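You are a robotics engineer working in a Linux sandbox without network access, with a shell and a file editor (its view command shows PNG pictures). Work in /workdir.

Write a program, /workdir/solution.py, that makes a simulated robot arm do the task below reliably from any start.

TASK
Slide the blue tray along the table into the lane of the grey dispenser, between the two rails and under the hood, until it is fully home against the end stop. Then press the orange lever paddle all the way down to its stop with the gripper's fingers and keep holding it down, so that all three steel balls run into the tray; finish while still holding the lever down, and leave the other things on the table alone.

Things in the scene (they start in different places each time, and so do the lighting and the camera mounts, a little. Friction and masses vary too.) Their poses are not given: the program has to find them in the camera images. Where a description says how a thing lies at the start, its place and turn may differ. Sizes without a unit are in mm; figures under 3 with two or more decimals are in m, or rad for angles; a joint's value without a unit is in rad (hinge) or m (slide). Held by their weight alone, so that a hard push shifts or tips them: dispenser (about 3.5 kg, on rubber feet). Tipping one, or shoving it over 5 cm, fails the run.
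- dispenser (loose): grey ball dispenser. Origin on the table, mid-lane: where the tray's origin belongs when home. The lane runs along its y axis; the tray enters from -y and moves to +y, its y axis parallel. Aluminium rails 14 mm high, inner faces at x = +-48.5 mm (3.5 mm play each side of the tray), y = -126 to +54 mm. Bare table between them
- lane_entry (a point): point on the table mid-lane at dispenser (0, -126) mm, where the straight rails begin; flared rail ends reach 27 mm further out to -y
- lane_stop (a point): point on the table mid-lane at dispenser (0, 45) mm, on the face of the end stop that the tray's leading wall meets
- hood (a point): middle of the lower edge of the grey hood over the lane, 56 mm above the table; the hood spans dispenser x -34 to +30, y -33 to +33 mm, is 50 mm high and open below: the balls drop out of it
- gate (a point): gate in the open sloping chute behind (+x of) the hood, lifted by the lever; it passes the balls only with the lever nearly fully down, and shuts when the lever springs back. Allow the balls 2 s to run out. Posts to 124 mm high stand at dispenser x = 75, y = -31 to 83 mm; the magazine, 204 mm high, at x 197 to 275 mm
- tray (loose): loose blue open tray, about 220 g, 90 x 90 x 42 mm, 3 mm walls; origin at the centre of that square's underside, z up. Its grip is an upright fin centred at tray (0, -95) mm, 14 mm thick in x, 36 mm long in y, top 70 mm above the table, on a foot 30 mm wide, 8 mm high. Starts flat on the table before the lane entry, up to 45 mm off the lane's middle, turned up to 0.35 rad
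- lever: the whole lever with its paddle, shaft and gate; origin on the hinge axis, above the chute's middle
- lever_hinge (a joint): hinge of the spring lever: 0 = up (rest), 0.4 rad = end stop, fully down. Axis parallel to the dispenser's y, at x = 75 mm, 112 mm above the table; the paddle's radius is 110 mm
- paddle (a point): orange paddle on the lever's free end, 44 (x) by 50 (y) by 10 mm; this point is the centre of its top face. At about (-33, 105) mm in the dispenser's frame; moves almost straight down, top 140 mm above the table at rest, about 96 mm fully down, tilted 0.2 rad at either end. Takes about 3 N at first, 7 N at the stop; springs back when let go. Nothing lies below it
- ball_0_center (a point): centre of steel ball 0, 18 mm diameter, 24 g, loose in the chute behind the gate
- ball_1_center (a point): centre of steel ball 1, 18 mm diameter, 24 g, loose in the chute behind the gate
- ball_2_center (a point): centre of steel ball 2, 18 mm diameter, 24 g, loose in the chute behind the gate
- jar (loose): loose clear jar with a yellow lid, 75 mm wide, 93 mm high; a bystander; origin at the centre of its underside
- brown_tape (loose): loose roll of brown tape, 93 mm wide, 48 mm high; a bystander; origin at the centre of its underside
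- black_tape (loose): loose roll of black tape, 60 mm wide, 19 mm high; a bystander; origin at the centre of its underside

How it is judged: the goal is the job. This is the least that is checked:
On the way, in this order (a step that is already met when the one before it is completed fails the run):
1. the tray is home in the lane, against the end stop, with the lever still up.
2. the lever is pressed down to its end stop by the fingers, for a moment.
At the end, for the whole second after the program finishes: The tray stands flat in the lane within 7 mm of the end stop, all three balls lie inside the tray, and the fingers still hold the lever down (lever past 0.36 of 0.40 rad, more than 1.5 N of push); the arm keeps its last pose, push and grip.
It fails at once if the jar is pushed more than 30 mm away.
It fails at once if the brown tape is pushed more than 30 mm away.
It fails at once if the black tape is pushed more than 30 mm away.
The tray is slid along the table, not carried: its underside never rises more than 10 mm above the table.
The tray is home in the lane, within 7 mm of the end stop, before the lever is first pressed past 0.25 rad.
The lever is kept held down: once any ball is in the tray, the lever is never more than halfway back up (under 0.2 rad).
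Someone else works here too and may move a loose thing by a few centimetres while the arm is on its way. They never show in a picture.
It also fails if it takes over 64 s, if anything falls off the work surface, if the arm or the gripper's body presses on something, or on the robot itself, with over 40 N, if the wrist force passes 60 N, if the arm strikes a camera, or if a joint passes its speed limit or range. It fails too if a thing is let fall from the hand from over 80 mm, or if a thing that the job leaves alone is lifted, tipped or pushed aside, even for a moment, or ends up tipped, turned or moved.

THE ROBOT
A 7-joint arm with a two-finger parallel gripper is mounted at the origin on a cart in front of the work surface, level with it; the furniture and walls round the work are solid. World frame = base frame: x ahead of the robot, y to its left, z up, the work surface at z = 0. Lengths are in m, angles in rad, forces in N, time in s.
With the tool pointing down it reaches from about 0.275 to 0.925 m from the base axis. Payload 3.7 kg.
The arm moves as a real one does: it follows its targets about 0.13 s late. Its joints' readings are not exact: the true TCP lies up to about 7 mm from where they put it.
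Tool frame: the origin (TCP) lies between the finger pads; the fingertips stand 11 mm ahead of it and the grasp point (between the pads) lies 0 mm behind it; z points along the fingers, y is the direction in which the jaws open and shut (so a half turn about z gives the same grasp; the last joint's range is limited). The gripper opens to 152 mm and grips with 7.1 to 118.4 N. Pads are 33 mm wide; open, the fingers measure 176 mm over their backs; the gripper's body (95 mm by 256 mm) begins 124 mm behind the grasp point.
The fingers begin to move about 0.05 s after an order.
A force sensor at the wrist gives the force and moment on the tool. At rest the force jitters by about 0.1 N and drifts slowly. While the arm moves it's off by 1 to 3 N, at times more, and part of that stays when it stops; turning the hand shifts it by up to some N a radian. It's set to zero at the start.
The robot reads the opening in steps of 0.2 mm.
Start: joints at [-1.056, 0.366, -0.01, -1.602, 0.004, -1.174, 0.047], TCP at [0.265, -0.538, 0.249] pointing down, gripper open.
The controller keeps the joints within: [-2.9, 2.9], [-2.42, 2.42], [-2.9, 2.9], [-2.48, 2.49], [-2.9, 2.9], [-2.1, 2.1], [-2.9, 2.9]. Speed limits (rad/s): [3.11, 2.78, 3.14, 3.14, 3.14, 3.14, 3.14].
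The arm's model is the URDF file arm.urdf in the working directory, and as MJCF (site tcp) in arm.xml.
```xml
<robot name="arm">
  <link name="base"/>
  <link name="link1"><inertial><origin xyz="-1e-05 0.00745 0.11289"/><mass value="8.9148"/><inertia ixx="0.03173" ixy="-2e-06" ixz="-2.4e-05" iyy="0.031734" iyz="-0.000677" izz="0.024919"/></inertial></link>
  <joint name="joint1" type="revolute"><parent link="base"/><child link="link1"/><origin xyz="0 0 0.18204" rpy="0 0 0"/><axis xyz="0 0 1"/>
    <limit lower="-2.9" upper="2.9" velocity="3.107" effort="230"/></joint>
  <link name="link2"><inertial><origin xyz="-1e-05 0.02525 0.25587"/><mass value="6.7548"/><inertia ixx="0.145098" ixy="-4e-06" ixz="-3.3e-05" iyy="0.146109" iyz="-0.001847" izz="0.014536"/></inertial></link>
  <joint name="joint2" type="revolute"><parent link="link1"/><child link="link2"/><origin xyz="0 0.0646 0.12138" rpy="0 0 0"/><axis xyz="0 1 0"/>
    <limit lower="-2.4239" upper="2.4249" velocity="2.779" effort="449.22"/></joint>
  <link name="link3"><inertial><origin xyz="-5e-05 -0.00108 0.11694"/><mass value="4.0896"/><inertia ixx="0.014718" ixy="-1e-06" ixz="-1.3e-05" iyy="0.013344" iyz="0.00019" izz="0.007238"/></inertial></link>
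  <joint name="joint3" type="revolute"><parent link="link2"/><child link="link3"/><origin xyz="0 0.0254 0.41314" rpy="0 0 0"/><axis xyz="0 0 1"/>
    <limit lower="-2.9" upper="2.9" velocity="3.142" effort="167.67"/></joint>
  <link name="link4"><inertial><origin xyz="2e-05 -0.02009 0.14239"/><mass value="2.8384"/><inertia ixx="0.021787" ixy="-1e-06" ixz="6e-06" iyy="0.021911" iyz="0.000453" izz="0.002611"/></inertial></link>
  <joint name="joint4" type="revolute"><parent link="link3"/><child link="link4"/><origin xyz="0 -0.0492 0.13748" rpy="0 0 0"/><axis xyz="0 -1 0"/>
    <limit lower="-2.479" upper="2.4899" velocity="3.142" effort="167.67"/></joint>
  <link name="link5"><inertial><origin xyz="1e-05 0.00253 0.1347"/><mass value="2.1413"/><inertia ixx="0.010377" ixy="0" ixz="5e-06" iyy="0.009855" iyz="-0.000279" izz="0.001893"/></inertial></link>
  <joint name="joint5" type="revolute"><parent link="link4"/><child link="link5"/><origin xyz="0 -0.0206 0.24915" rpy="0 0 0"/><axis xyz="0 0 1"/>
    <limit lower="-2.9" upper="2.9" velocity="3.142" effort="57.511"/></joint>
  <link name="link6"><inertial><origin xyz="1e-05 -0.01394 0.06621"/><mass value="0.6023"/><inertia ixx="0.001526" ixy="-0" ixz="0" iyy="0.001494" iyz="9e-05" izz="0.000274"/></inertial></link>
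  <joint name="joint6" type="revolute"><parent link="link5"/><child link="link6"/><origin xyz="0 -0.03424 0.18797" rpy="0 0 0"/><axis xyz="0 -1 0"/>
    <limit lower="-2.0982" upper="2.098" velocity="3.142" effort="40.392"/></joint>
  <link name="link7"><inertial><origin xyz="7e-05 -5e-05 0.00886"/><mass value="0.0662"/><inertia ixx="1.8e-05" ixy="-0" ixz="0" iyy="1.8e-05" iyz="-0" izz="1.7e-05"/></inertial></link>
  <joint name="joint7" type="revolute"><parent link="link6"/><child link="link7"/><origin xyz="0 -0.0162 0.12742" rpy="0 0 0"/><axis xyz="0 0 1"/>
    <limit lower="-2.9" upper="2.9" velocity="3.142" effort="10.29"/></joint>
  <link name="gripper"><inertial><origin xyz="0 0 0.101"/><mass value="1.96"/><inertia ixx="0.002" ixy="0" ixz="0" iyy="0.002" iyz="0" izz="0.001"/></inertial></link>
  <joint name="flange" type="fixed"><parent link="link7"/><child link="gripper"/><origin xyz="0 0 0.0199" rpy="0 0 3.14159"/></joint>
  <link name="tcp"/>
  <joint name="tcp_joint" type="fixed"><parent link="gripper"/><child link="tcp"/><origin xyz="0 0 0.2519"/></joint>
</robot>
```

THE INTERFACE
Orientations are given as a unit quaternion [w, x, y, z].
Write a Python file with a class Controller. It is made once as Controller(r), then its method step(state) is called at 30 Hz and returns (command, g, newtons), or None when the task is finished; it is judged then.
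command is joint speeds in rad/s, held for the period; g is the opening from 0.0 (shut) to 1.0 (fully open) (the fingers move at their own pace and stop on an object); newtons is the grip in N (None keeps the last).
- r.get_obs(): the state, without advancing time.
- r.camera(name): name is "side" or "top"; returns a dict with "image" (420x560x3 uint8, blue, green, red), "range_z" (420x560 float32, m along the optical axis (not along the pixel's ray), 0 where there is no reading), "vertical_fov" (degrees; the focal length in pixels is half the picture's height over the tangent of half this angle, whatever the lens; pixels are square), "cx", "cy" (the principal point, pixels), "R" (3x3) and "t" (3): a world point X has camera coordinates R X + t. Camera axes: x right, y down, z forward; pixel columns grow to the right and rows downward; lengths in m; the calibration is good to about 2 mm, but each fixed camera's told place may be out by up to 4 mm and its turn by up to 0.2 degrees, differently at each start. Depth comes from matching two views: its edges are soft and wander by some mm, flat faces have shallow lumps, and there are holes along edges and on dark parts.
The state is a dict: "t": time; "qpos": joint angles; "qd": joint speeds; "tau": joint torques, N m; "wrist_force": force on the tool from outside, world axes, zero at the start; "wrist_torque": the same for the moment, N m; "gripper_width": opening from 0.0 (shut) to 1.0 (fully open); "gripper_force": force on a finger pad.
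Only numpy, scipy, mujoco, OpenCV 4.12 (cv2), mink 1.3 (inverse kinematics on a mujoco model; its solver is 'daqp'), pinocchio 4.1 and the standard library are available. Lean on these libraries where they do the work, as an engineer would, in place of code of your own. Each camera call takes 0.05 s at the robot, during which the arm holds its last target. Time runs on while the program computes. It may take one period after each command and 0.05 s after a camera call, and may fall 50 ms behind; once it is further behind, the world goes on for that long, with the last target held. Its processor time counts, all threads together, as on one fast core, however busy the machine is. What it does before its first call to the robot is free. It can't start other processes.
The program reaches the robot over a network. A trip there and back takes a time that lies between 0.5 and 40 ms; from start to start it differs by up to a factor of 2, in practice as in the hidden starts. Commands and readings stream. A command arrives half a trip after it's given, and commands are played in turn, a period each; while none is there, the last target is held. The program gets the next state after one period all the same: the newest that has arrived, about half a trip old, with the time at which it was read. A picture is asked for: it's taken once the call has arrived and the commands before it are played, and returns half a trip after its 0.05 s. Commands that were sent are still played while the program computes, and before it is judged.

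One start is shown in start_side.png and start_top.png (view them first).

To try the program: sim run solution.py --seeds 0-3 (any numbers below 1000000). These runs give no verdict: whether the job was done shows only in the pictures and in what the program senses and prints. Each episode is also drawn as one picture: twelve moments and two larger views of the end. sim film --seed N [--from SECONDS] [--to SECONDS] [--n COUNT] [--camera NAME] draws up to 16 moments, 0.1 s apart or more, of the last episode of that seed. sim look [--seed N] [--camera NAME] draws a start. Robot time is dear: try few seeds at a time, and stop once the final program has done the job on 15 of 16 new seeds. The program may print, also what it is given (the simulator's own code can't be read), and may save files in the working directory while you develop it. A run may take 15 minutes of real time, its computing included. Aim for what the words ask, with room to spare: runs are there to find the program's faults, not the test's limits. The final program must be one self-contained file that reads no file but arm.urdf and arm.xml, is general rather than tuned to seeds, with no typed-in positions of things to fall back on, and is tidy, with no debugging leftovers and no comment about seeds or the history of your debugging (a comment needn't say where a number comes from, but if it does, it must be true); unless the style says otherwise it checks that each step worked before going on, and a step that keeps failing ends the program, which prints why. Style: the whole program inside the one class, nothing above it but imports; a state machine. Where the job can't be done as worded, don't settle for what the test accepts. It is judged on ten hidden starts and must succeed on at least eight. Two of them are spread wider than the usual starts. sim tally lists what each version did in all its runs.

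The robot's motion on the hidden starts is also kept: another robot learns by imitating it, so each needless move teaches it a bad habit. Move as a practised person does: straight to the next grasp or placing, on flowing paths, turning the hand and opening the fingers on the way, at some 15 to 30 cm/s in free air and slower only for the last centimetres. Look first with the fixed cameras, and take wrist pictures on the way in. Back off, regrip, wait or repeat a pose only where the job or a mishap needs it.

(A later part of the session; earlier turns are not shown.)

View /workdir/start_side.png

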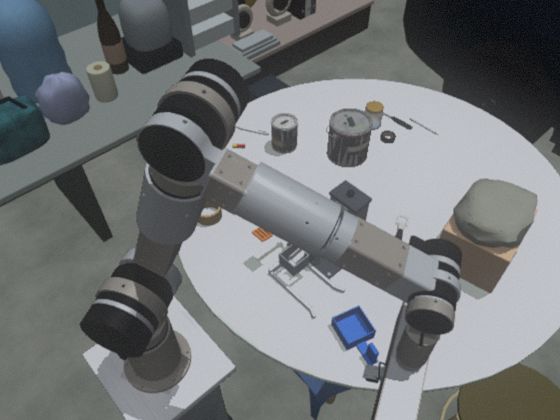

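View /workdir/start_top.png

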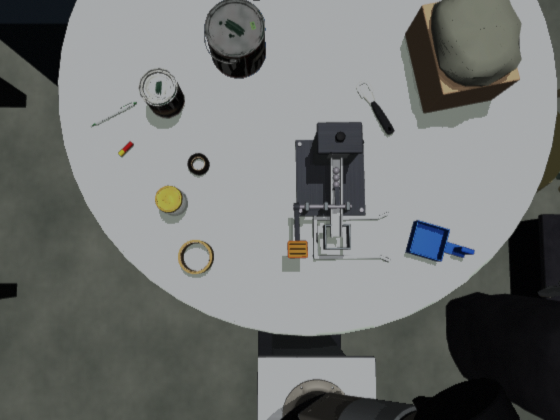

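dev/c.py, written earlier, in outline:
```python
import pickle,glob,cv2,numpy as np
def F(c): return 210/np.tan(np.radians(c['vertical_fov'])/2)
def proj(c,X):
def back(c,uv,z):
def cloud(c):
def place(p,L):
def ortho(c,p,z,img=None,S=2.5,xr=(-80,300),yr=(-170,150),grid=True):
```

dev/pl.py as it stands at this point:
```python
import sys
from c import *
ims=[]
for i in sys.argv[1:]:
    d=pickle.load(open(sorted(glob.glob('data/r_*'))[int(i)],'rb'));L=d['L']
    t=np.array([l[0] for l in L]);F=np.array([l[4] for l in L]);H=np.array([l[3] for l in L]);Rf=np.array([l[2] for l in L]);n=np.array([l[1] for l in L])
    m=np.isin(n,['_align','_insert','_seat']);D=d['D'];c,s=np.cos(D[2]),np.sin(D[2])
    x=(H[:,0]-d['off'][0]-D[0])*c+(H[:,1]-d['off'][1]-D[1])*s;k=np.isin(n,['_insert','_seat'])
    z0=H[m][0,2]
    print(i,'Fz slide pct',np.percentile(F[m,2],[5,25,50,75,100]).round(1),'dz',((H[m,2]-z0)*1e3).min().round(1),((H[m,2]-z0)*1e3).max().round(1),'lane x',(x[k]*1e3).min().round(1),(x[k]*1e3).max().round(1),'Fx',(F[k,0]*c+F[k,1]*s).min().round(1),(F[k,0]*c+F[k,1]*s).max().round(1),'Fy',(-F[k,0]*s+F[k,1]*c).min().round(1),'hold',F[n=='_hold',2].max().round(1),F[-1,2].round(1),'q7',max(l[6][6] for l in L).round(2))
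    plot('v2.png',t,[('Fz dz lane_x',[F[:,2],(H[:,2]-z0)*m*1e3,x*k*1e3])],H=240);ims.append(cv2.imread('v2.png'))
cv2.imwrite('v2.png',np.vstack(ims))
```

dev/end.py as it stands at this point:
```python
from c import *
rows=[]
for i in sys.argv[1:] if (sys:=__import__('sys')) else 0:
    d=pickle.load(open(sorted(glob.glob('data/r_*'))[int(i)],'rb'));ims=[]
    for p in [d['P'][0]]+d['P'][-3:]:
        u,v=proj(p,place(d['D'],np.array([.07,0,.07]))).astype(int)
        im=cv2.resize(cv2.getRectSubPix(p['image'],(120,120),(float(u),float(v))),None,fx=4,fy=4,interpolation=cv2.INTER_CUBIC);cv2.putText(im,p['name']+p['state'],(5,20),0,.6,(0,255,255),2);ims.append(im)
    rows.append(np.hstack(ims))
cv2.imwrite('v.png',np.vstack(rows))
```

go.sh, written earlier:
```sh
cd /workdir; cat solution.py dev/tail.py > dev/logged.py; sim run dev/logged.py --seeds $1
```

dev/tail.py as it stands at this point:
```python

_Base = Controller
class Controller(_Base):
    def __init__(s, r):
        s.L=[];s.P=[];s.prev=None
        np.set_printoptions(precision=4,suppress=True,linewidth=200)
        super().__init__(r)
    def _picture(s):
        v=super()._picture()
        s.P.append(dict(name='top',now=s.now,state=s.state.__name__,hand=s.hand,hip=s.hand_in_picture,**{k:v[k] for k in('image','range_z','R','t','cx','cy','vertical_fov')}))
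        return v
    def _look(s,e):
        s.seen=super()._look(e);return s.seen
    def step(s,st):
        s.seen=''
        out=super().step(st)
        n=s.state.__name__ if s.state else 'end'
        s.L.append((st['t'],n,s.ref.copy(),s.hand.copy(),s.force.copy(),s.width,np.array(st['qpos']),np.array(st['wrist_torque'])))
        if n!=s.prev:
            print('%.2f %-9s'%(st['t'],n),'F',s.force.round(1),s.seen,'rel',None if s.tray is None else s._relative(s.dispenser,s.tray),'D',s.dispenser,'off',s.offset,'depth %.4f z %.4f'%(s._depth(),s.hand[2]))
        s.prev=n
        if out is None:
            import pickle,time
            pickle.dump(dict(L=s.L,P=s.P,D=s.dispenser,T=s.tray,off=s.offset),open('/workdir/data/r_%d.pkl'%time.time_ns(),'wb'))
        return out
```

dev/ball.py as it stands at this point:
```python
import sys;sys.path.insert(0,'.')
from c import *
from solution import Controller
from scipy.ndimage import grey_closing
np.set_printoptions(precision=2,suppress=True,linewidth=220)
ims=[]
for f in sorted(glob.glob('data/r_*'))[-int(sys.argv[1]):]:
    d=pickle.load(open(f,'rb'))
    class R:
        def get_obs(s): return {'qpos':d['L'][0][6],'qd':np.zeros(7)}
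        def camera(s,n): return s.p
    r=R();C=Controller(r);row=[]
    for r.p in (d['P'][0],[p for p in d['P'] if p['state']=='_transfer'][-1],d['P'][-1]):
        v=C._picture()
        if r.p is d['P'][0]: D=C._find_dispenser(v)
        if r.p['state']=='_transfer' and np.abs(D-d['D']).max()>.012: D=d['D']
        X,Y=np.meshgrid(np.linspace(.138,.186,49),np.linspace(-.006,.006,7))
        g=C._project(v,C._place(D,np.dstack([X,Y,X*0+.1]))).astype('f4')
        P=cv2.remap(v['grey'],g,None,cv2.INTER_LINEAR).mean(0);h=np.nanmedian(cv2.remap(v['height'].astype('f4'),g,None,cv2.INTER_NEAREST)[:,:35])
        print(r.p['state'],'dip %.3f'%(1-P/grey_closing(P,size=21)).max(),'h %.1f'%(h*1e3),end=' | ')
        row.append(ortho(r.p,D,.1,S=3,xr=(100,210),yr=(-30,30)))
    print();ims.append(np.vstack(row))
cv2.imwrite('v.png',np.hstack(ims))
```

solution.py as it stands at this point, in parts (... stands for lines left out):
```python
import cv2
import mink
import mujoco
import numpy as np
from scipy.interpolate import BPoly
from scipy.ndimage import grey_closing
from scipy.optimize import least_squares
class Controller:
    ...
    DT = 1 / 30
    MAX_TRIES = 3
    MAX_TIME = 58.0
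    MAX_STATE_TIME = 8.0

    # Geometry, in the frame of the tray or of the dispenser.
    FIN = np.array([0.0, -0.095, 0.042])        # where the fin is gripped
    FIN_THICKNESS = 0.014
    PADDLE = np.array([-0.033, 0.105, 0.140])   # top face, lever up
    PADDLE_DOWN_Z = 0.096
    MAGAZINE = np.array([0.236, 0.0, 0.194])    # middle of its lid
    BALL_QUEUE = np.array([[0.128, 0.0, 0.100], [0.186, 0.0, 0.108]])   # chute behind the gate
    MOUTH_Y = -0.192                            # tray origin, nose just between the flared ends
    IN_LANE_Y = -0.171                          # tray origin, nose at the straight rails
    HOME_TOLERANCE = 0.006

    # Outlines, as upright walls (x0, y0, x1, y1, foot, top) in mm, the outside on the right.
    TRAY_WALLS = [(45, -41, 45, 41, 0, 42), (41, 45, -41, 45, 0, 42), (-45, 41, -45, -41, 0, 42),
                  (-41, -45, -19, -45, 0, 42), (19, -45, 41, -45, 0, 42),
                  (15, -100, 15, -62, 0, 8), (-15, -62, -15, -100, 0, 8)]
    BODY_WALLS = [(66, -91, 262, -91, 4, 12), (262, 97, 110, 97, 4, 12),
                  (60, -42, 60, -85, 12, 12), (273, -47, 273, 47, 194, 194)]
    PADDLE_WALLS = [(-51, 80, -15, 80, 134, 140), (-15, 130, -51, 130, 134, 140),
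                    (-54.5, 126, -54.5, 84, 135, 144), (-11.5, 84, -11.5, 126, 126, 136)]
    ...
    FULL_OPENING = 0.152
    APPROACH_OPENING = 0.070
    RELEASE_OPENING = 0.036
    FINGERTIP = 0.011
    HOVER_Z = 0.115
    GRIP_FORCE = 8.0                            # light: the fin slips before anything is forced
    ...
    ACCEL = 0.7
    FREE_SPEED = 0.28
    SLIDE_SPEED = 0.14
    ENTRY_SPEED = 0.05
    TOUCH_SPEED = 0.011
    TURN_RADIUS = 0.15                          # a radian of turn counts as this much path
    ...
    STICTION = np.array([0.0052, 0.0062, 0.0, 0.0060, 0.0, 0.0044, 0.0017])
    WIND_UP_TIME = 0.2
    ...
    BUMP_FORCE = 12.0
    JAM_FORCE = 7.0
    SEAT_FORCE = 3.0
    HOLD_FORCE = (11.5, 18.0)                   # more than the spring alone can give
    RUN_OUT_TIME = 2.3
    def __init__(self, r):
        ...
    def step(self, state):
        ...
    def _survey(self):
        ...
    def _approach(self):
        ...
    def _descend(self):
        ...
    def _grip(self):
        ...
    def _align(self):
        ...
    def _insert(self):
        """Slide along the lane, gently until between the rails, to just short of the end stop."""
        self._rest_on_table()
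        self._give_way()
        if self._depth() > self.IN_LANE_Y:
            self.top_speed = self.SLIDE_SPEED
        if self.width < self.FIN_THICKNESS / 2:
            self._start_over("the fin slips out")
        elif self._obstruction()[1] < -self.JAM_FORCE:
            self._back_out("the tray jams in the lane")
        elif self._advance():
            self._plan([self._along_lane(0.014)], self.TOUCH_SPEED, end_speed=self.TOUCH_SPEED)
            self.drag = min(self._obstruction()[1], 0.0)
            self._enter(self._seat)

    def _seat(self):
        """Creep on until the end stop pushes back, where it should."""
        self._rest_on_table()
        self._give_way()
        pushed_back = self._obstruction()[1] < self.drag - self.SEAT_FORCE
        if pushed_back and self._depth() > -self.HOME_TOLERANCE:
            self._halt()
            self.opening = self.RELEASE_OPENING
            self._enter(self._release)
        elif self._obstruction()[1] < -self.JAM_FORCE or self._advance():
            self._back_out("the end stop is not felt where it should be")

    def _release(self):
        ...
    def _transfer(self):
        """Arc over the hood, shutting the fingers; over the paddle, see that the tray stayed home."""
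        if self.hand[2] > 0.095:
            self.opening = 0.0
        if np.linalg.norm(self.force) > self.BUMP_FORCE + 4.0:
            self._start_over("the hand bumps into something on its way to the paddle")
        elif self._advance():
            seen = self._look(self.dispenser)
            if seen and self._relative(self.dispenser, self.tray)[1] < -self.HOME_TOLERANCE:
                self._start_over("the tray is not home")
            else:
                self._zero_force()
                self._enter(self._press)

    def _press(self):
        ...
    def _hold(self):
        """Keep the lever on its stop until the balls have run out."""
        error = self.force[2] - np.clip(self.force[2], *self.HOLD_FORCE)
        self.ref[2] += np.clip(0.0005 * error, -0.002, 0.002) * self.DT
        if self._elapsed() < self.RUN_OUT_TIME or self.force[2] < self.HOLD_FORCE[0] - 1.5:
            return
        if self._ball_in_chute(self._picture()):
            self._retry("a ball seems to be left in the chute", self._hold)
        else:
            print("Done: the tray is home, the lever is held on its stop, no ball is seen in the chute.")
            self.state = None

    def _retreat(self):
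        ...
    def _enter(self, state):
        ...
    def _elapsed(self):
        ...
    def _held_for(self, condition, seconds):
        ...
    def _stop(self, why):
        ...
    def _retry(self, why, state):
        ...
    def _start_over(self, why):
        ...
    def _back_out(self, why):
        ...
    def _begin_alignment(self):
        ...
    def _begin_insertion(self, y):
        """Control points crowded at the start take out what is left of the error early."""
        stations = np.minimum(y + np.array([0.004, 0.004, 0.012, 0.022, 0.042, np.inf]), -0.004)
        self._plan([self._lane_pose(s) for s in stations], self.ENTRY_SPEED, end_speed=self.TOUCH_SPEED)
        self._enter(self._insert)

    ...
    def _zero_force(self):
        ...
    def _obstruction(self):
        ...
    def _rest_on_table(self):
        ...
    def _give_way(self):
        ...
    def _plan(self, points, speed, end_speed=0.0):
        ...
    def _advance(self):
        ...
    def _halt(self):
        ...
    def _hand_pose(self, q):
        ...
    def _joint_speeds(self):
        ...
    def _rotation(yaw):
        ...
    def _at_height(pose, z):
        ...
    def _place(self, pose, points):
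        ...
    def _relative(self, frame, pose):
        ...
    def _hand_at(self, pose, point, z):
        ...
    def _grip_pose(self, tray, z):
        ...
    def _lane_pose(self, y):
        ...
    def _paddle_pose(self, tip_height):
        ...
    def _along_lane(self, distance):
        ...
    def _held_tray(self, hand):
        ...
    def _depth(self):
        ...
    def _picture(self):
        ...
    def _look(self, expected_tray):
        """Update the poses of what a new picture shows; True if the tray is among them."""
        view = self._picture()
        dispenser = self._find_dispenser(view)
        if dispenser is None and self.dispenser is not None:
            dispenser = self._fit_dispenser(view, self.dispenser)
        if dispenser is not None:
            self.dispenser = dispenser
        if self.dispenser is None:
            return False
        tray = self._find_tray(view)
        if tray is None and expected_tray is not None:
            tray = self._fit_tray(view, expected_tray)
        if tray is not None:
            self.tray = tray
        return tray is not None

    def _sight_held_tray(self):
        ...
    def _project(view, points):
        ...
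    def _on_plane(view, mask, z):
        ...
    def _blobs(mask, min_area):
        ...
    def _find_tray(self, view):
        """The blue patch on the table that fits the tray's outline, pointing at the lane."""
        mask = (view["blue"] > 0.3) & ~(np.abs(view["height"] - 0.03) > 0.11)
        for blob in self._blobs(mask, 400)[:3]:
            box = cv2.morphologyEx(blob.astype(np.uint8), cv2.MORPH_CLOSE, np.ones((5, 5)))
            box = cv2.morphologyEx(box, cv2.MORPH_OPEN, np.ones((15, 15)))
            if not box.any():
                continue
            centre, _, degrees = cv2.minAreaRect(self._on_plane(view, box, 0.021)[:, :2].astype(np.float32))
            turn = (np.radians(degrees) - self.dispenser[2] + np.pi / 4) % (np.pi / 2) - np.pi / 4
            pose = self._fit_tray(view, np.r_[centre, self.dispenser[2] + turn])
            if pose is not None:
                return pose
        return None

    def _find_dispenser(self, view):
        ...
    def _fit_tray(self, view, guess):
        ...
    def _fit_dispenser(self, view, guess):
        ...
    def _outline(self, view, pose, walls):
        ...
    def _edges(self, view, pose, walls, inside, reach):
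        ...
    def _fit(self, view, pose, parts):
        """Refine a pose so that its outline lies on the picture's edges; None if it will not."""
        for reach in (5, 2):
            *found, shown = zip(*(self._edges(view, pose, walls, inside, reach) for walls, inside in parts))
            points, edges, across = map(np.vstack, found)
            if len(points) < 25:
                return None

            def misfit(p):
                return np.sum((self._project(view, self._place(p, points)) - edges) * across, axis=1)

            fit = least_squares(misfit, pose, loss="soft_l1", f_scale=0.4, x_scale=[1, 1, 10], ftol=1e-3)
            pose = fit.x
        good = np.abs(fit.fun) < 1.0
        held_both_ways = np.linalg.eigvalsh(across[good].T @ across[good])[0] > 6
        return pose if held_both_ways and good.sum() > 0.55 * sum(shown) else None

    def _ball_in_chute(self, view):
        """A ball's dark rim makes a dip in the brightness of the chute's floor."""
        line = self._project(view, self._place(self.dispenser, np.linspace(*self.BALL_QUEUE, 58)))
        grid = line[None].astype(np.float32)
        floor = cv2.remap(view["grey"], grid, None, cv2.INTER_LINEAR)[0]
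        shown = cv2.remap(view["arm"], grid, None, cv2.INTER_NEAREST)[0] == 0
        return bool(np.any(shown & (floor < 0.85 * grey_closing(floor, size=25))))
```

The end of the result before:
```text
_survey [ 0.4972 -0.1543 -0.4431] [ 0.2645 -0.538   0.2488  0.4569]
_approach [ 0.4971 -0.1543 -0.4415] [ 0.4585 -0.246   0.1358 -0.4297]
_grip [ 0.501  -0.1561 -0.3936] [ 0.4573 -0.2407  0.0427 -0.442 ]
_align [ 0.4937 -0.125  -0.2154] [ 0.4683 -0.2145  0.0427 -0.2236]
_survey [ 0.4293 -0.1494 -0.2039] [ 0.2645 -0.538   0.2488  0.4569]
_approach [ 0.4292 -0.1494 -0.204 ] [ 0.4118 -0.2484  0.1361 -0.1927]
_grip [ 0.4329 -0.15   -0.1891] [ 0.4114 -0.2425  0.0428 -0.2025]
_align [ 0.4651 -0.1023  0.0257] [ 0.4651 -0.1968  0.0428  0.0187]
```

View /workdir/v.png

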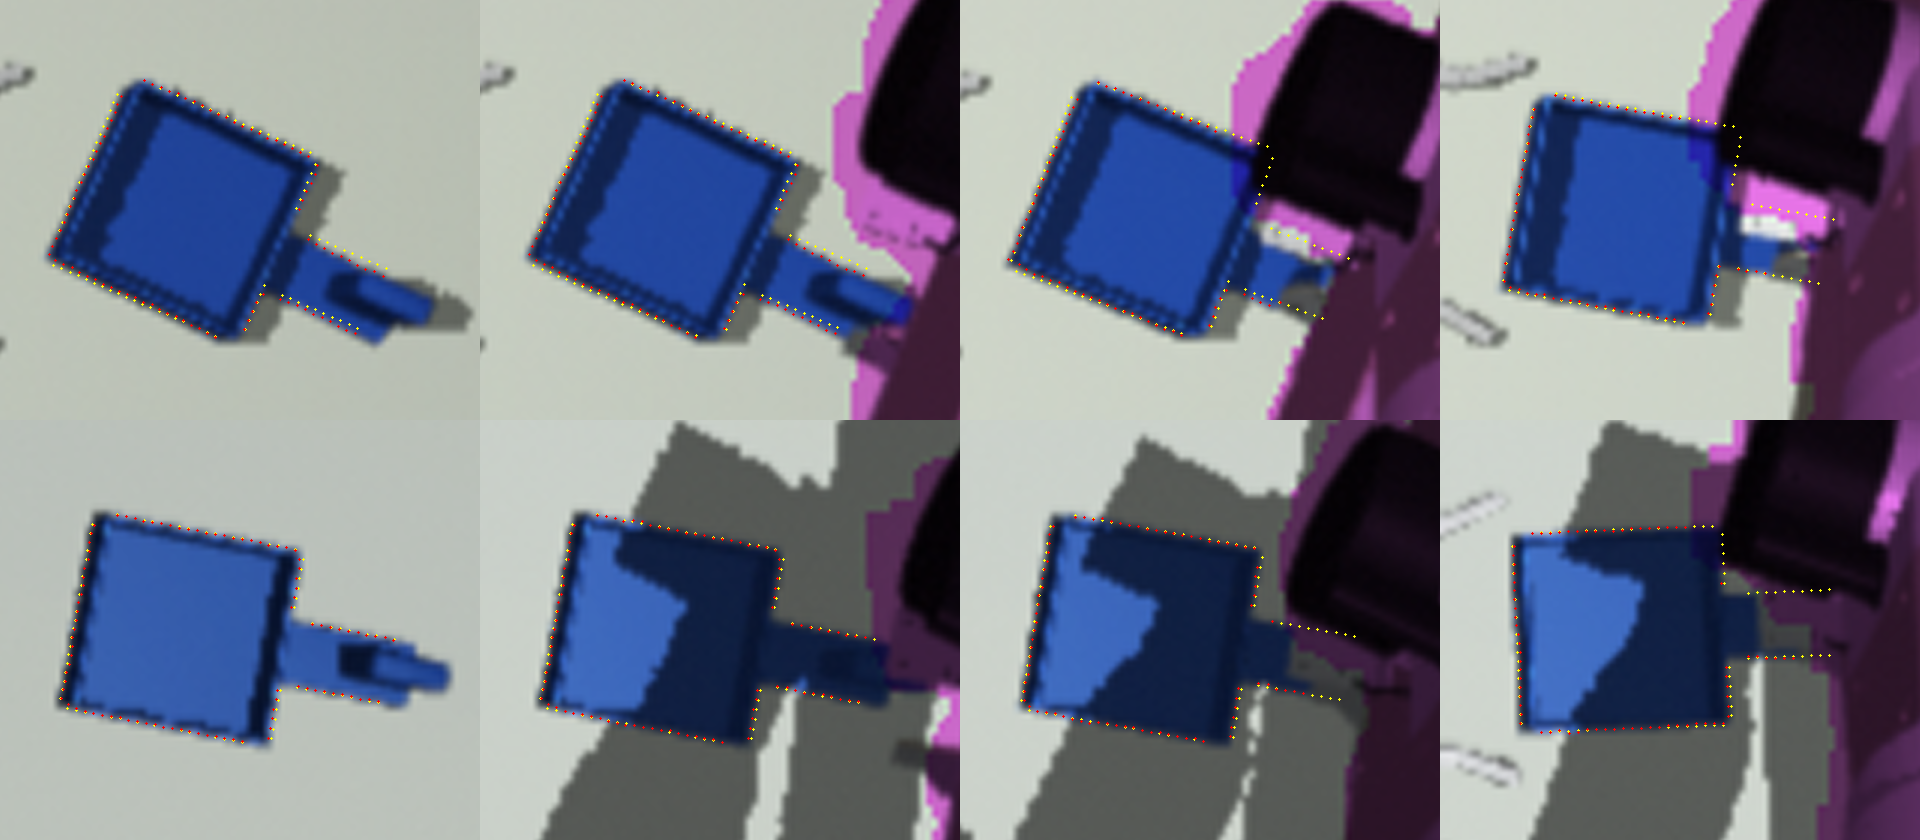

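```bash
cd /workdir; cat > dev/fit2.py <<'E'
import sys;sys.path.insert(0,'.')
from c import *
import solution
from solution import Controller
from scipy.optimize import least_squares
np.set_printoptions(precision=4,suppress=True,linewidth=220)
def ls(f,x,**k):
    a=least_squares(f,x,**k);k['ftol']=1e-9;b=least_squares(f,x,**k);print('   ',x,a.x,a.nfev,a.cost,b.x,b.nfev,b.cost);return a
d=pickle.load(open(sorted(glob.glob('data/r_*'))[-1],'rb'))
class R:
    def get_obs(s): return {'qpos':d['L'][0][6],'qd':np.zeros(7)}
    def camera(s,n): return s.p
r=R();C=Controller(r);C.dispenser=d['D'];solution.least_squares=ls
for r.p in d['P'][:3:2]:
    v=C._picture();T=C._find_tray(v)
    for w in C.TRAY_WALLS:
        P,e,a,n=C._edges(v,T,[w],np.clip(v['blue']/.35,0,1),2);print(w,(((e-C._project(v,C._place(T,P)))*a).sum(1)).round(1))
E
python3 dev/fit2.py
```

```text
    [ 0.4974 -0.159  -0.0441] [ 0.496  -0.1533 -0.3013] 8 45.45164536984395 [ 0.496  -0.1533 -0.3013] 10 45.451644444686956
    [ 0.496  -0.1533 -0.3013] [ 0.4972 -0.1543 -0.4431] 6 2.7923870737288166 [ 0.4972 -0.1543 -0.4431] 8 2.7923860503239433
(45, -41, 45, 41, 0, 42) [-0.6 -0.6 -0.5 -0.5 -0.4 -0.6 -0.3 -0.4 -0.5 -0.4 -0.2 -0.3 -0.1  0.1  0.2  0.1  0.4 -0.   0.1  0.1  0.1]
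(41, 45, -41, 45, 0, 42) [-0.7 -0.7 -0.9 -0.8 -0.8 -0.8 -0.7 -0.6 -0.5 -0.3 -0.3 -0.2 -0.  -0.2 -0.2 -0.2 -0.3 -0.2 -0.1  0.  -0. ]
(-45, 41, -45, -41, 0, 42) [-0.9 -0.9 -0.9 -0.6 -0.6 -0.6 -0.4 -0.4 -0.5 -0.5 -0.5 -0.3 -0.6 -0.4 -0.2 -0.3 -0.2 -0.  -0.1  0.2  0.2]
(-41, -45, -19, -45, 0, 42) [-0.2 -0.2 -0.1 -0.1  0.4]
(19, -45, 41, -45, 0, 42) [0.4 0.4 0.4 0.6 0.7 0.4]
(15, -100, 15, -62, 0, 8) [-1.4 -1.3 -1.5 -1.5 -1.3 -1.2 -1.2 -1.1 -1.  -0.8]
(-15, -62, -15, -100, 0, 8) [0.8 0.7 0.6 0.6 0.8 0.8 0.8 1.  1.  1. ]
    [ 0.5001 -0.1606 -0.0442] [ 0.4998 -0.1555 -0.2777] 9 39.68629922854483 [ 0.4998 -0.1555 -0.2776] 12 39.68629432795913
    [ 0.4998 -0.1555 -0.2777] [ 0.501  -0.1561 -0.3936] 9 7.667994322778673 [ 0.501  -0.1561 -0.3936] 10 7.667994321876868
(45, -41, 45, 41, 0, 42) [-0.6 -0.4 -0.4 -0.5 -0.5 -0.3 -0.1 -0.1 -0.1 -0.   0.   0.   0.2 -0.1  0.1]
(41, 45, -41, 45, 0, 42) [-1.  -0.9 -0.7 -0.6 -0.7 -0.7 -0.6 -0.4 -0.3 -0.5 -0.4 -0.2 -0.1 -0.2 -0.2 -0.   0.2  0.1  0.1  0.2  0.5]
(-45, 41, -45, -41, 0, 42) [-1.1 -0.9 -0.5 -0.7 -0.6 -0.8 -0.5 -0.3 -0.4 -0.4 -0.4 -0.2 -0.1 -0.1 -0.3 -0.1  0.1  0.1  0.3  0.1  0.3]
(-41, -45, -19, -45, 0, 42) [-0.5 -0.3 -0.5 -0.3  0.2]
(19, -45, 41, -45, 0, 42) []
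(15, -100, 15, -62, 0, 8) []
(-15, -62, -15, -100, 0, 8) [ 0.9  1.   1.   1.1 -0. ]
```

```bash
cd /workdir; python3 - <<'E'
s=open('solution.py').read()
def R(a,b):
    global s
    assert s.count(a)==1,(a,s.count(a)); s=s.replace(a,b)
R("cv2.MORPH_OPEN, np.ones((15, 15)))","cv2.MORPH_OPEN, cv2.getStructuringElement(cv2.MORPH_ELLIPSE, (15, 15)))")
R("for reach in (5, 2):","for reach in (5, 3, 2):")
R("    BALL_QUEUE = np.array([[0.128, 0.0, 0.100], [0.186, 0.0, 0.108]])   # chute behind the gate\n","    QUEUE_X, QUEUE_Z = (0.138, 0.186), 0.100    # where the balls wait in the chute\n")
s=s[:s.index("    def _ball_in_chute")]+'''    def _chute_ripple(self, view):
        """Depth of the dips in brightness along the chute, which the rims of waiting balls make."""
        x, y = np.meshgrid(np.linspace(*self.QUEUE_X, 49), np.linspace(-0.006, 0.006, 7))
        points = self._place(self.dispenser, np.dstack([x, y, np.full_like(x, self.QUEUE_Z)]))
        grid = self._project(view, points).astype(np.float32)
        brightness = cv2.remap(view["grey"], grid, None, cv2.INTER_LINEAR).mean(axis=0)
        return np.max(1 - brightness / grey_closing(brightness, size=21))
'''
R('''        if self._ball_in_chute(self._picture()):
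            self._retry("a ball seems to be left in the chute", self._hold)
        else:
            print("Done: the tray is home, the lever is held on its stop, no ball is seen in the chute.")''',
'''        if self._chute_ripple(self._picture()) > 0.6 * self.ripple_with_balls:
            self._retry("the balls are not seen to leave the chute", self._hold)
        else:
            print("Done: the tray is home, the lever is held on its stop, the balls have left the chute.")''')
R('''            seen = self._look(self.dispenser)
            if seen and self._relative(self.dispenser, self.tray)[1] < -self.HOME_TOLERANCE:
''','''            view = self._picture()
            self.ripple_with_balls = self._chute_ripple(view)
            seen = self._locate_tray(view, self.dispenser)
            if seen and self._relative(self.dispenser, self.tray)[1] < -self.HOME_TOLERANCE:
''')
R('''        if self.dispenser is None:
            return False
        tray = self._find_tray(view)
        if tray is None and expected_tray is not None:
            tray = self._fit_tray(view, expected_tray)
''','''        return self.dispenser is not None and self._locate_tray(view, expected_tray)

    def _locate_tray(self, view, expected):
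        """A tray too hidden to be found afresh may still be fitted where it is expected."""
        tray = self._find_tray(view)
        if tray is None and expected is not None:
            tray = self._fit_tray(view, expected)
''')
open('solution.py','w').write(s)
s=open('dev/tail.py').read()
s=s.replace("def _look(s,e):\n        s.seen=super()._look(e)","def _locate_tray(s,v,e):\n        s.seen=super()._locate_tray(v,e)")
open('dev/tail.py','w').write(s)
E
cat > dev/stress.py <<'E'
import sys,time;sys.path.insert(0,'.')
from c import *
from solution import Controller
np.set_printoptions(precision=1,suppress=True,linewidth=220)
rng=np.random.default_rng(0)
for f in sorted(glob.glob('data/r_*'))[-int(sys.argv[1]):]:
    d=pickle.load(open(f,'rb'))
    class R:
        def get_obs(s): return {'qpos':d['L'][0][6],'qd':np.zeros(7)}
        def camera(s,n): return s.p
    r=R()
    for p in d['P'][:4]:
        C=Controller(r);r.p=p;t=time.process_time();C._look(None);t=time.process_time()-t;T0,D0=C.tray,C.dispenser;E=[];miss=0
        if T0 is None: print(p['state'],'not found');continue
        for a in np.linspace(-.7,.7,15):
            # roll the camera about its axis, and change the exposure
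            M=cv2.getRotationMatrix2D((p['cx'],p['cy']),np.degrees(a),1);Q=np.eye(3);Q[:2,:2]=M[:,:2]
            r.p=dict(p,image=np.clip(cv2.warpAffine(p['image'],M,(560,420),flags=cv2.INTER_CUBIC)*rng.uniform(.6,1.2)*rng.uniform(.92,1.08,3),0,255).astype('u1'),range_z=cv2.warpAffine(p['range_z'],M,(560,420),flags=cv2.INTER_NEAREST),R=Q@p['R'],t=Q@p['t'])
            C.tray=C.dispenser=None
            if C._look(None): E.append(np.r_[C.tray-T0,C.dispenser-D0])
            else: miss+=1
        print(p['state'],'miss',miss,'max err',np.abs(E).max(0)*1e3,'cpu %.0f ms'%(t*1e3), 'yaw off %.3f'%(p['hip'][3]-T0[2]))
E
python3 dev/stress.py 4
```

```text
_survey miss 0 max err [0.1 0.2 0.9 0.1 0.2 0.5] cpu 32 ms yaw off 0.492
_approach miss 0 max err [0.1 0.2 2.9 0.1 0.2 0.3] cpu 25 ms yaw off 0.007
_grip miss 0 max err [0.1 0.3 2.5 0.1 0.2 0.5] cpu 23 ms yaw off -0.012
_align miss 0 max err [0.2 0.4 1.3 0.1 0.2 0.4] cpu 22 ms yaw off -0.011
_survey miss 0 max err [0.1 0.3 1.1 0.1 0.1 0.5] cpu 25 ms yaw off 0.338
_approach miss 0 max err [0.2 0.4 1.6 0.1 0.2 1.1] cpu 22 ms yaw off 0.011
_grip miss 0 max err [0.1 0.3 3.7 0.1 0.1 0.6] cpu 25 ms yaw off -0.010
_align miss 0 max err [0.3 0.4 1.6 0.1 0.1 0.5] cpu 23 ms yaw off -0.009
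_survey miss 0 max err [0.1 0.3 1.8 0.1 0.1 0.6] cpu 24 ms yaw off 0.661
_approach miss 0 max err [0.1 0.2 1.3 0.1 0.1 0.5] cpu 24 ms yaw off 0.011
_grip miss 0 max err [0.1 0.5 2.1 0.1 0.1 0.7] cpu 25 ms yaw off -0.013
_align miss 0 max err [0.2 0.5 4.  0.1 0.  0.6] cpu 26 ms yaw off -0.007
_survey miss 0 max err [0.1 0.2 1.2 0.1 0.1 0.5] cpu 21 ms yaw off 0.936
_approach miss 0 max err [0.1 0.3 1.  0.1 0.1 0.5] cpu 25 ms yaw off 0.049
_grip miss 0 max err [0.2 0.3 2.1 0.1 0.1 0.7] cpu 23 ms yaw off -0.008
_align miss 0 max err [0.1 0.4 3.5 0.1 0.1 0.3] cpu 22 ms yaw off -0.009
```

```bash
cd /workdir; bash dev/go.sh 4-9 | grep -v -e _grip -e _seat -e _transfer -e drawn; python3 dev/pl.py -6 -5 -4 -3 -2 -1; python3 dev/ball.py 6
cat > dev/end.py <<'E'
import sys
from c import *
ims=[]
for f in sorted(glob.glob('data/r_*'))[-int(sys.argv[1]):]:
    d=pickle.load(open(f,'rb'));p=d['P'][-1]
    u,v=proj(p,place(d['D'],np.array([.05,0,.07]))).astype(int)
    ims.append(cv2.resize(cv2.getRectSubPix(p['image'],(110,110),(float(u),float(v))),None,fx=4.5,fy=4.5,interpolation=cv2.INTER_CUBIC))
while len(ims)%3: ims.append(ims[0]*0)
cv2.imwrite('v.png',(255*(np.vstack([np.hstack(ims[i:i+3]) for i in range(0,len(ims),3)])/255)**.75).astype('u1'))
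E
python3 dev/end.py 6
```

View /workdir/v.png

```text
seed 4: ran (13.46 s)
  peaks (forces smoothed over 0.04 s; joint_speed as a share of its limit): {'wrist_N': 15.72, 'joint_speed': 0.35}
  printed:
    0.00 _approach F [0. 0. 0.] True rel [ 0.0099 -0.2511 -0.2325] D [ 0.493   0.1241 -0.1692] off [0. 0. 0.] depth -0.6142 z 0.2488
    1.88 _descend  F [ 0.8  3.8 -0.3] True rel [ 0.0099 -0.2511 -0.2298] D [ 0.493   0.1241 -0.1693] off [0. 0. 0.] depth -0.2578 z 0.1381
    3.00 _align    F [ 0.7 -0.2  0.9] True rel [ 0.0061 -0.2512 -0.2264] D [ 0.493   0.1241 -0.1692] off [ 0.0047 -0.0011 -0.0031] depth -0.2511 z 0.0429
    3.89 _insert   F [ 1.4 -1.2 -0.2] True rel [ 0.0017 -0.2024 -0.0032] D [ 0.493   0.1241 -0.1693] off [ 0.004  -0.0005 -0.0016] depth -0.2030 z 0.0431
    6.21 _release  F [-0.2 -5.1  3.4]  rel [ 0.0017 -0.2024 -0.0032] D [ 0.493   0.1241 -0.1693] off [ 0.004  -0.0005 -0.0016] depth -0.0019 z 0.0429
    7.99 _press    F [ 0.9  3.9 -0.7] True rel [-0.001  -0.0001 -0.0011] D [ 0.4931  0.1238 -0.1685] off [ 0.004  -0.0005 -0.0016] depth 0.1926 z 0.1881
    9.81 _hold     F [-2.6 -5.8 12.2]  rel [-0.001  -0.0001 -0.0011] D [ 0.4931  0.1238 -0.1685] off [ 0.004  -0.0005 -0.0016] depth 0.2004 z 0.1080
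    Done: the tray is home, the lever is held on its stop, the balls have left the chute.
    12.11 end       F [-2.8 -2.  15. ]  rel [-0.001  -0.0001 -0.0011] D [ 0.4931  0.1238 -0.1685] off [ 0.004  -0.0005 -0.0016] depth 0.2006 z 0.1079
seed 5: ran (13.73 s)
  peaks (forces smoothed over 0.04 s; joint_speed as a share of its limit): {'wrist_N': 16.49, 'joint_speed': 0.37}
  printed:
    0.00 _approach F [0. 0. 0.] True rel [-0.0395 -0.2511 -0.3269] D [ 0.539   0.0388 -0.0841] off [0. 0. 0.] depth -0.5164 z 0.2488
    1.68 _descend  F [ 2.9  1.3 -0.7] True rel [-0.0397 -0.2512 -0.3264] D [ 0.539   0.0388 -0.0841] off [0. 0. 0.] depth -0.2582 z 0.1403
    2.81 _align    F [ 0.  -0.5  1.3] True rel [-0.0394 -0.2512 -0.331 ] D [ 0.539   0.0388 -0.0841] off [ 0.0008 -0.0008  0.0041] depth -0.2511 z 0.0427
    4.09 _insert   F [-0.5 -1.5  5.7] True rel [ 0.002  -0.2028  0.0093] D [ 0.539   0.0388 -0.0838] off [-0.0015 -0.0001 -0.0086] depth -0.2032 z 0.0427
    6.41 _release  F [-1.9 -7.   6.3]  rel [ 0.002  -0.2028  0.0093] D [ 0.539   0.0388 -0.0838] off [-0.0015 -0.0001 -0.0086] depth -0.0019 z 0.0426
    8.19 _press    F [ 0.6  3.1 -1.3] True rel [-0.0003 -0.0003 -0.012 ] D [ 0.5392  0.0383 -0.0825] off [-0.0015 -0.0001 -0.0086] depth 0.1936 z 0.1904
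    10.05 _hold     F [-5.1 -2.3 12.9]  rel [-0.0003 -0.0003 -0.012 ] D [ 0.5392  0.0383 -0.0825] off [-0.0015 -0.0001 -0.0086] depth 0.2005 z 0.1077
    Done: the tray is home, the lever is held on its stop, the balls have left the chute.
    12.38 end       F [-3.4 -1.4 15.7]  rel [-0.0003 -0.0003 -0.012 ] D [ 0.5392  0.0383 -0.0825] off [-0.0015 -0.0001 -0.0086] depth 0.2006 z 0.1075
seed 6: ran (18.03 s)
  peaks (forces smoothed over 0.04 s; joint_speed as a share of its limit): {'wrist_N': 16.97, 'joint_speed': 0.29}
  printed:
    0.00 _approach F [0. 0. 0.] True rel [ 0.0449 -0.2412 -0.1292] D [ 0.5272  0.0661 -0.0456] off [0. 0. 0.] depth -0.5322 z 0.2488
    1.95 _descend  F [ 2.4 -0.5 -1. ] True rel [ 0.0448 -0.241  -0.1293] D [ 0.5272  0.0661 -0.0455] off [0. 0. 0.] depth -0.2457 z 0.1351
    3.08 _align    F [-0.4  0.1  0.9] True rel [ 0.0503 -0.2419 -0.1392] D [ 0.5272  0.0661 -0.0455] off [-0.0038  0.0004  0.01  ] depth -0.2419 z 0.0425
    3.92 _insert   F [-0.4  0.9 -2. ] True rel [ 0.0008 -0.203   0.017 ] D [ 0.5272  0.0661 -0.0455] off [-0.0052  0.0013 -0.0094] depth -0.2034 z 0.0433
    6.04 _release  F [ -2.5 -10.3   6.8]  rel [ 0.0008 -0.203   0.017 ] D [ 0.5272  0.0661 -0.0455] off [-0.0052  0.0013 -0.0094] depth -0.0043 z 0.0425
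    7.86 _press    F [ 0.6  3.1 -1.5] True rel [-0.0017 -0.0004 -0.0042] D [ 0.5272  0.0659 -0.0456] off [-0.0052  0.0013 -0.0094] depth 0.1936 z 0.1869
    9.75 _hold     F [-4.9 -3.4 13.2]  rel [-0.0017 -0.0004 -0.0042] D [ 0.5272  0.0659 -0.0456] off [-0.0052  0.0013 -0.0094] depth 0.2003 z 0.1074
    Trying again: the balls are not seen to leave the chute.
    Trying again: the balls are not seen to leave the chute.
    Giving up: the balls are not seen to leave the chute.
    16.68 end       F [-3.8 -1.5 16. ]  rel [-0.0017 -0.0004 -0.0042] D [ 0.5272  0.0659 -0.0456] off [-0.0052  0.0013 -0.0094] depth 0.2004 z 0.1072
seed 7: ran (13.86 s)
  peaks (forces smoothed over 0.04 s; joint_speed as a share of its limit): {'wrist_N': 16.45, 'joint_speed': 0.25}
  printed:
    0.00 _approach F [0. 0. 0.] True rel [-0.018  -0.2246  0.2236] D [ 0.489   0.2103 -0.1046] off [0. 0. 0.] depth -0.6872 z 0.2488
    2.18 _descend  F [ 0.7  0.3 -1.2] True rel [-0.018  -0.2248  0.225 ] D [ 0.4889  0.2103 -0.1046] off [0. 0. 0.] depth -0.2325 z 0.1399
    3.33 _align    F [-0.2  0.4  2.9] True rel [-0.0133 -0.2234  0.2424] D [ 0.4889  0.2103 -0.1046] off [-0.0051 -0.0009 -0.0159] depth -0.2234 z 0.0430
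    4.03 _insert   F [ 0.  -4.5 13. ] True rel [-0.0023 -0.2037  0.0115] D [ 0.4889  0.2103 -0.1046] off [-0.0035  0.     -0.0145] depth -0.2041 z 0.0416
    6.47 _release  F [  1.8 -11.3   5.6]  rel [-0.0023 -0.2037  0.0115] D [ 0.4889  0.2103 -0.1046] off [-0.0035  0.     -0.0145] depth -0.0007 z 0.0416
    8.29 _press    F [ 0.5  3.  -1.9] True rel [-0.002   0.0004 -0.001 ] D [ 0.4891  0.2104 -0.1045] off [-0.0035  0.     -0.0145] depth 0.1944 z 0.1835
    10.18 _hold     F [-3.6 -3.6 13.6]  rel [-0.002   0.0004 -0.001 ] D [ 0.4891  0.2104 -0.1045] off [-0.0035  0.     -0.0145] depth 0.2006 z 0.1074
    Done: the tray is home, the lever is held on its stop, the balls have left the chute.
    12.51 end       F [-3.1 -1.4 16.1]  rel [-0.002   0.0004 -0.001 ] D [ 0.4891  0.2104 -0.1045] off [-0.0035  0.     -0.0145] depth 0.2007 z 0.1073
seed 8: ran (13.36 s)
  peaks (forces smoothed over 0.04 s; joint_speed as a share of its limit): {'wrist_N': 18.74, 'joint_speed': 0.25}
  printed:
    0.00 _approach F [0. 0. 0.] True rel [ 0.0323 -0.2517 -0.0967] D [0.4805 0.0314 0.1197] off [0. 0. 0.] depth -0.4499 z 0.2488
    1.82 _descend  F [-0.3  2.5  0.7] True rel [ 0.0323 -0.2517 -0.096 ] D [0.4805 0.0314 0.1196] off [0. 0. 0.] depth -0.2560 z 0.1391
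    2.93 _align    F [-0.9  0.2  1.4] True rel [ 0.0351 -0.2519 -0.0881] D [0.4805 0.0314 0.1195] off [-0.0025  0.0001 -0.0068] depth -0.2519 z 0.0425
    3.79 _insert   F [ 0.4  0.  -0.9] True rel [ 0.0006 -0.2032  0.0043] D [0.4805 0.0314 0.1195] off [-0.0029  0.0013 -0.0119] depth -0.2037 z 0.0433
    6.01 _release  F [-0.3 -6.4  2.4]  rel [ 0.0006 -0.2032  0.0043] D [0.4805 0.0314 0.1195] off [-0.0029  0.0013 -0.0119] depth -0.0033 z 0.0425
    7.83 _press    F [-0.2  3.2  0.4] True rel [-0.0012 -0.0004 -0.0068] D [0.4808 0.0311 0.1208] off [-0.0029  0.0013 -0.0119] depth 0.1940 z 0.1875
    9.68 _hold     F [-4.6 -3.5 15. ]  rel [-0.0012 -0.0004 -0.0068] D [0.4808 0.0311 0.1208] off [-0.0029  0.0013 -0.0119] depth 0.2001 z 0.1076
    Done: the tray is home, the lever is held on its stop, the balls have left the chute.
    12.01 end       F [-3.1 -2.6 17.8]  rel [-0.0012 -0.0004 -0.0068] D [0.4808 0.0311 0.1208] off [-0.0029  0.0013 -0.0119] depth 0.2001 z 0.1075
seed 9: ran (14.09 s)
  peaks (forces smoothed over 0.04 s; joint_speed as a share of its limit): {'wrist_N': 16.74, 'joint_speed': 0.2}
  printed:
    0.00 _approach F [0. 0. 0.] True rel [ 0.0194 -0.2233  0.2944] D [0.476  0.1644 0.1117] off [0. 0. 0.] depth -0.5850 z 0.2488
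    2.25 _descend  F [1.2 1.8 0.7] True rel [ 0.0195 -0.2233  0.2925] D [0.476  0.1644 0.1117] off [0. 0. 0.] depth -0.2277 z 0.1358
    3.40 _align    F [ 0.4 -0.9  1.3] True rel [ 0.0284 -0.2207  0.3055] D [0.4759 0.1644 0.1116] off [-0.0087 -0.0044 -0.0127] depth -0.2208 z 0.0425
    4.39 _insert   F [ 0.2 -2.9  7.9] True rel [ 0.0017 -0.2014  0.0167] D [0.4759 0.1644 0.1117] off [-0.0082 -0.003  -0.0103] depth -0.2016 z 0.0424
    6.74 _release  F [  2.3 -10.    2. ]  rel [ 0.0017 -0.2014  0.0167] D [0.4759 0.1644 0.1117] off [-0.0082 -0.003  -0.0103] depth -0.0020 z 0.0424
    8.56 _press    F [-0.7  2.6 -0.4] True rel [-0.001  -0.0002 -0.0057] D [0.476  0.1647 0.1109] off [-0.0082 -0.003  -0.0103] depth 0.1929 z 0.1859
    10.41 _hold     F [-3.3 -3.4 12.8]  rel [-0.001  -0.0002 -0.0057] D [0.476  0.1647 0.1109] off [-0.0082 -0.003  -0.0103] depth 0.2002 z 0.1077
    Done: the tray is home, the lever is held on its stop, the balls have left the chute.
    12.74 end       F [-2.5 -1.8 15.7]  rel [-0.001  -0.0002 -0.0057] D [0.476  0.1647 0.1109] off [-0.0082 -0.003  -0.0103] depth 0.2003 z 0.1075
6 run
-6 Fz slide pct [-1.5 -0.9  0.9  6.   8.9] dz -0.1 1.0 lane x -0.5 1.6 Fx -1.2 1.6 Fy -4.2 hold 15.3 15.0 q7 2.24
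-5 Fz slide pct [-1.2 -0.8 -0.   3.9  6.6] dz -0.0 1.4 lane x -0.7 2.7 Fx -1.5 0.2 Fy -2.0 hold 16.0 15.7 q7 1.99
-4 Fz slide pct [-1.8 -1.1  3.9 10.9 16.3] dz -1.4 1.9 lane x -2.5 2.6 Fx -0.8 1.0 Fy -6.1 hold 16.2 16.1 q7 2.34
-3 Fz slide pct [-1.6  0.   1.8  3.4  5.7] dz -0.0 0.8 lane x 0.6 2.6 Fx -0.9 0.7 Fy -2.3 hold 16.1 16.0 q7 2.02
-2 Fz slide pct [-1.3 -0.   0.5  0.9  7.7] dz -0.0 1.0 lane x -0.2 0.6 Fx -0.7 0.6 Fy -2.5 hold 18.2 17.8 q7 1.82
-1 Fz slide pct [-1.  -0.5  1.3  3.5 14.6] dz -0.1 0.5 lane x -0.3 4.0 Fx -0.7 0.4 Fy -2.9 hold 16.0 15.7 q7 2.08
_survey dip 0.190 h 98.5 | _transfer dip 0.191 h 100.0 | _hold dip 0.005 h 92.0 | 
_survey dip 0.262 h 93.5 | _transfer dip 0.260 h 91.3 | _hold dip 0.008 h 81.3 | 
_survey dip 0.223 h 103.6 | _transfer dip 0.238 h 103.1 | _hold dip 0.011 h 89.4 | 
_survey dip 0.279 h 101.7 | _transfer dip 0.274 h 106.7 | _hold dip 0.186 h 95.5 | 
_survey dip 0.224 h 111.0 | _transfer dip 0.220 h 107.8 | _hold dip 0.021 h 97.9 | 
_survey dip 0.340 h 117.6 | _transfer dip 0.341 h 114.3 | _hold dip 0.016 h 107.7 |
```

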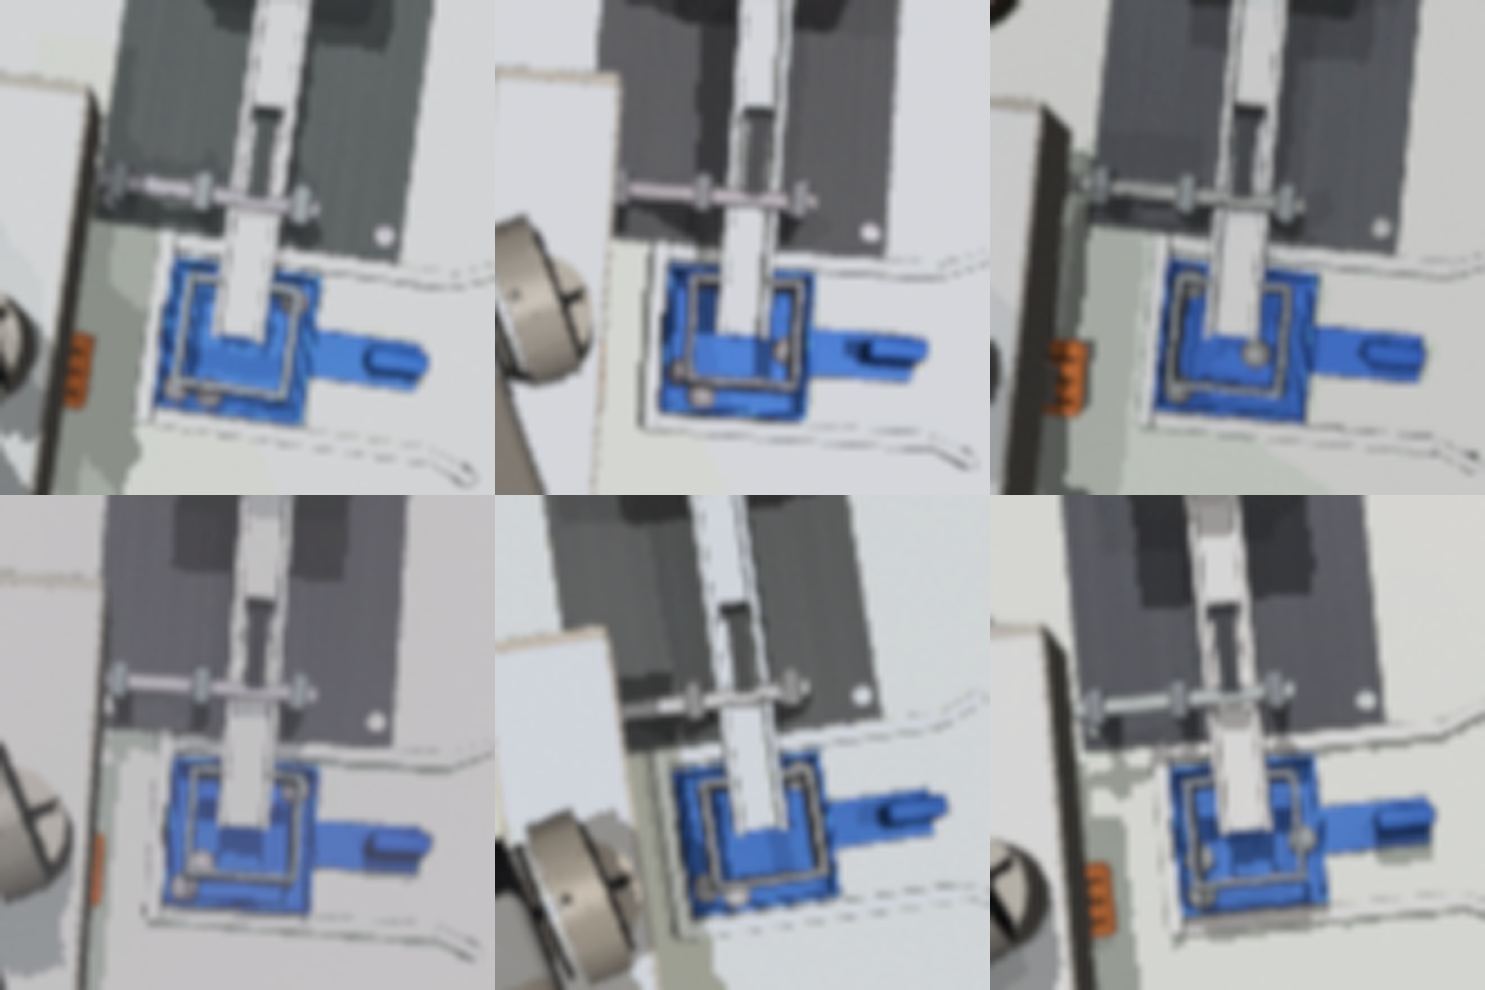

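```bash
cd /workdir; python3 - <<'E'
s=open('solution.py').read()
def R(a,b):
    global s
    assert s.count(a)==1,(a,s.count(a)); s=s.replace(a,b)
R(""".mean(axis=0)
        return np.max(1""",""".mean(axis=0)
        brightness = np.pad(brightness, 21, mode="edge")
        return np.max(1""")
R("    HOME_TOLERANCE = 0.006\n","    HOME_SEEN_WITHIN = 0.006\n    HOME_FELT_WITHIN = 0.010                    # wider, as the arm's readings drift along the lane\n")
R("self._depth() > -self.HOME_TOLERANCE","self._depth() > -self.HOME_FELT_WITHIN")
R("< -self.HOME_TOLERANCE","< -self.HOME_SEEN_WITHIN")
R("np.inf]), -0.004)","np.inf]), -0.006)")
R("self._along_lane(0.014)","self._along_lane(0.018)")
open('solution.py','w').write(s)
s=open('dev/ball.py').read()
s=s.replace(".mean(0);h=",".mean(0);P=np.pad(P,21,mode='edge');h=")
open('dev/ball.py','w').write(s)
E
python3 dev/ball.py 10
cat > dev/entry.py <<'E'
import sys
from c import *
np.set_printoptions(precision=1,suppress=True,linewidth=220)
for f in sorted(glob.glob('data/r_*'))[-int(sys.argv[1]):]:
    d=pickle.load(open(f,'rb'));L=[l for l in d['L'] if l[1] in('_insert','_seat')];D=d['D'];H=np.array([l[3] for l in L]);c,s=np.cos(D[2]),np.sin(D[2])
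    p=H[:,:2]-d['off'][:2]-D[:2];x=p@[c,s];y=p@[-s,c]+.095;yaw=H[:,3]-d['off'][2]-D[2];nose=x-.14*yaw
    ys=[-.2,-.19,-.18,-.171,-.16,-.12,-.06,-.01];print('nose x',np.interp(ys,y,nose)*1e3,'Fz',np.interp(ys,y,[l[4][2] for l in L]))
E
python3 dev/entry.py 10
```

```text
_survey dip 0.220 h 108.5 | _transfer dip 0.212 h 104.8 | _hold dip 0.040 h 99.1 | 
_survey dip 0.265 h 100.0 | _transfer dip 0.270 h 101.2 | _hold dip 0.025 h 91.3 | 
_survey dip 0.125 h 105.8 | _transfer dip 0.122 h 102.5 | _hold dip 0.000 h 90.9 | 
_survey dip 0.367 h 112.7 | _transfer dip 0.360 h 108.7 | _hold dip 0.101 h 99.7 | 
_survey dip 0.190 h 98.5 | _transfer dip 0.191 h 100.0 | _hold dip 0.005 h 92.0 | 
_survey dip 0.262 h 93.5 | _transfer dip 0.260 h 91.3 | _hold dip 0.004 h 81.3 | 
_survey dip 0.223 h 103.6 | _transfer dip 0.238 h 103.1 | _hold dip 0.003 h 89.4 | 
_survey dip 0.279 h 101.7 | _transfer dip 0.274 h 106.7 | _hold dip 0.002 h 95.5 | 
_survey dip 0.224 h 111.0 | _transfer dip 0.220 h 107.8 | _hold dip 0.012 h 97.9 | 
_survey dip 0.340 h 117.6 | _transfer dip 0.341 h 114.3 | _hold dip 0.004 h 107.7 | 
nose x [-0.   0.2  1.1  0.6  0.8  0.9  1.5  0.9] Fz [ 2.8  1.5 -0.6 -1.6 -1.6 -1.9  7.2  7.2]
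nose x [2.4 3.2 2.8 2.5 2.6 0.7 0.8 0.4] Fz [ 6.3 12.8  8.8  6.3  7.  -1.6 -1.1  0.1]
nose x [1.  0.5 0.8 0.9 1.2 1.  1.  0.5] Fz [ 5.5  0.3 -0.5 -1.1 -0.9 -0.4  0.1  0.3]
nose x [ 2.2  0.9 -0.5 -0.7 -0.4 -0.   0.8  1.1] Fz [ 2.2 -0.4 -0.1 -0.8  0.1 -0.7  1.6 -0.7]
nose x [1.8 1.3 1.3 1.2 1.3 0.2 1.2 1. ] Fz [ 2.8  6.4  8.8  6.3  6.1 -1.2 -1.4  6.3]
nose x [ 1.   0.7 -0.5 -0.1  0.2  0.3  0.6  0.6] Fz [ 4.9  4.  -0.3 -0.5 -0.8 -0.5  0.8  4.5]
nose x [-2.8 -1.7 -0.9 -2.4 -2.1  0.3  0.7  0.8] Fz [11.8 11.  -1.6  8.6  9.8 -1.8 -2.5  7.2]
nose x [-0.1  0.4  0.7  0.7  1.1  0.6  0.8  0.6] Fz [-1.8  3.1  1.2  1.8  4.8  1.8  3.7  3.7]
nose x [-0.2  0.2  0.1  0.1  0.4  0.2  0.5  0.4] Fz [-1.3  1.2  0.5  0.8  2.   0.6  0.1  0.3]
nose x [ 0.6 -0.6  0.3  0.5  0.9  0.8  0.9  0.7] Fz [ 6.6 -0.7 -0.6 -0.2  0.3 -0.3  2.   3.2]
```

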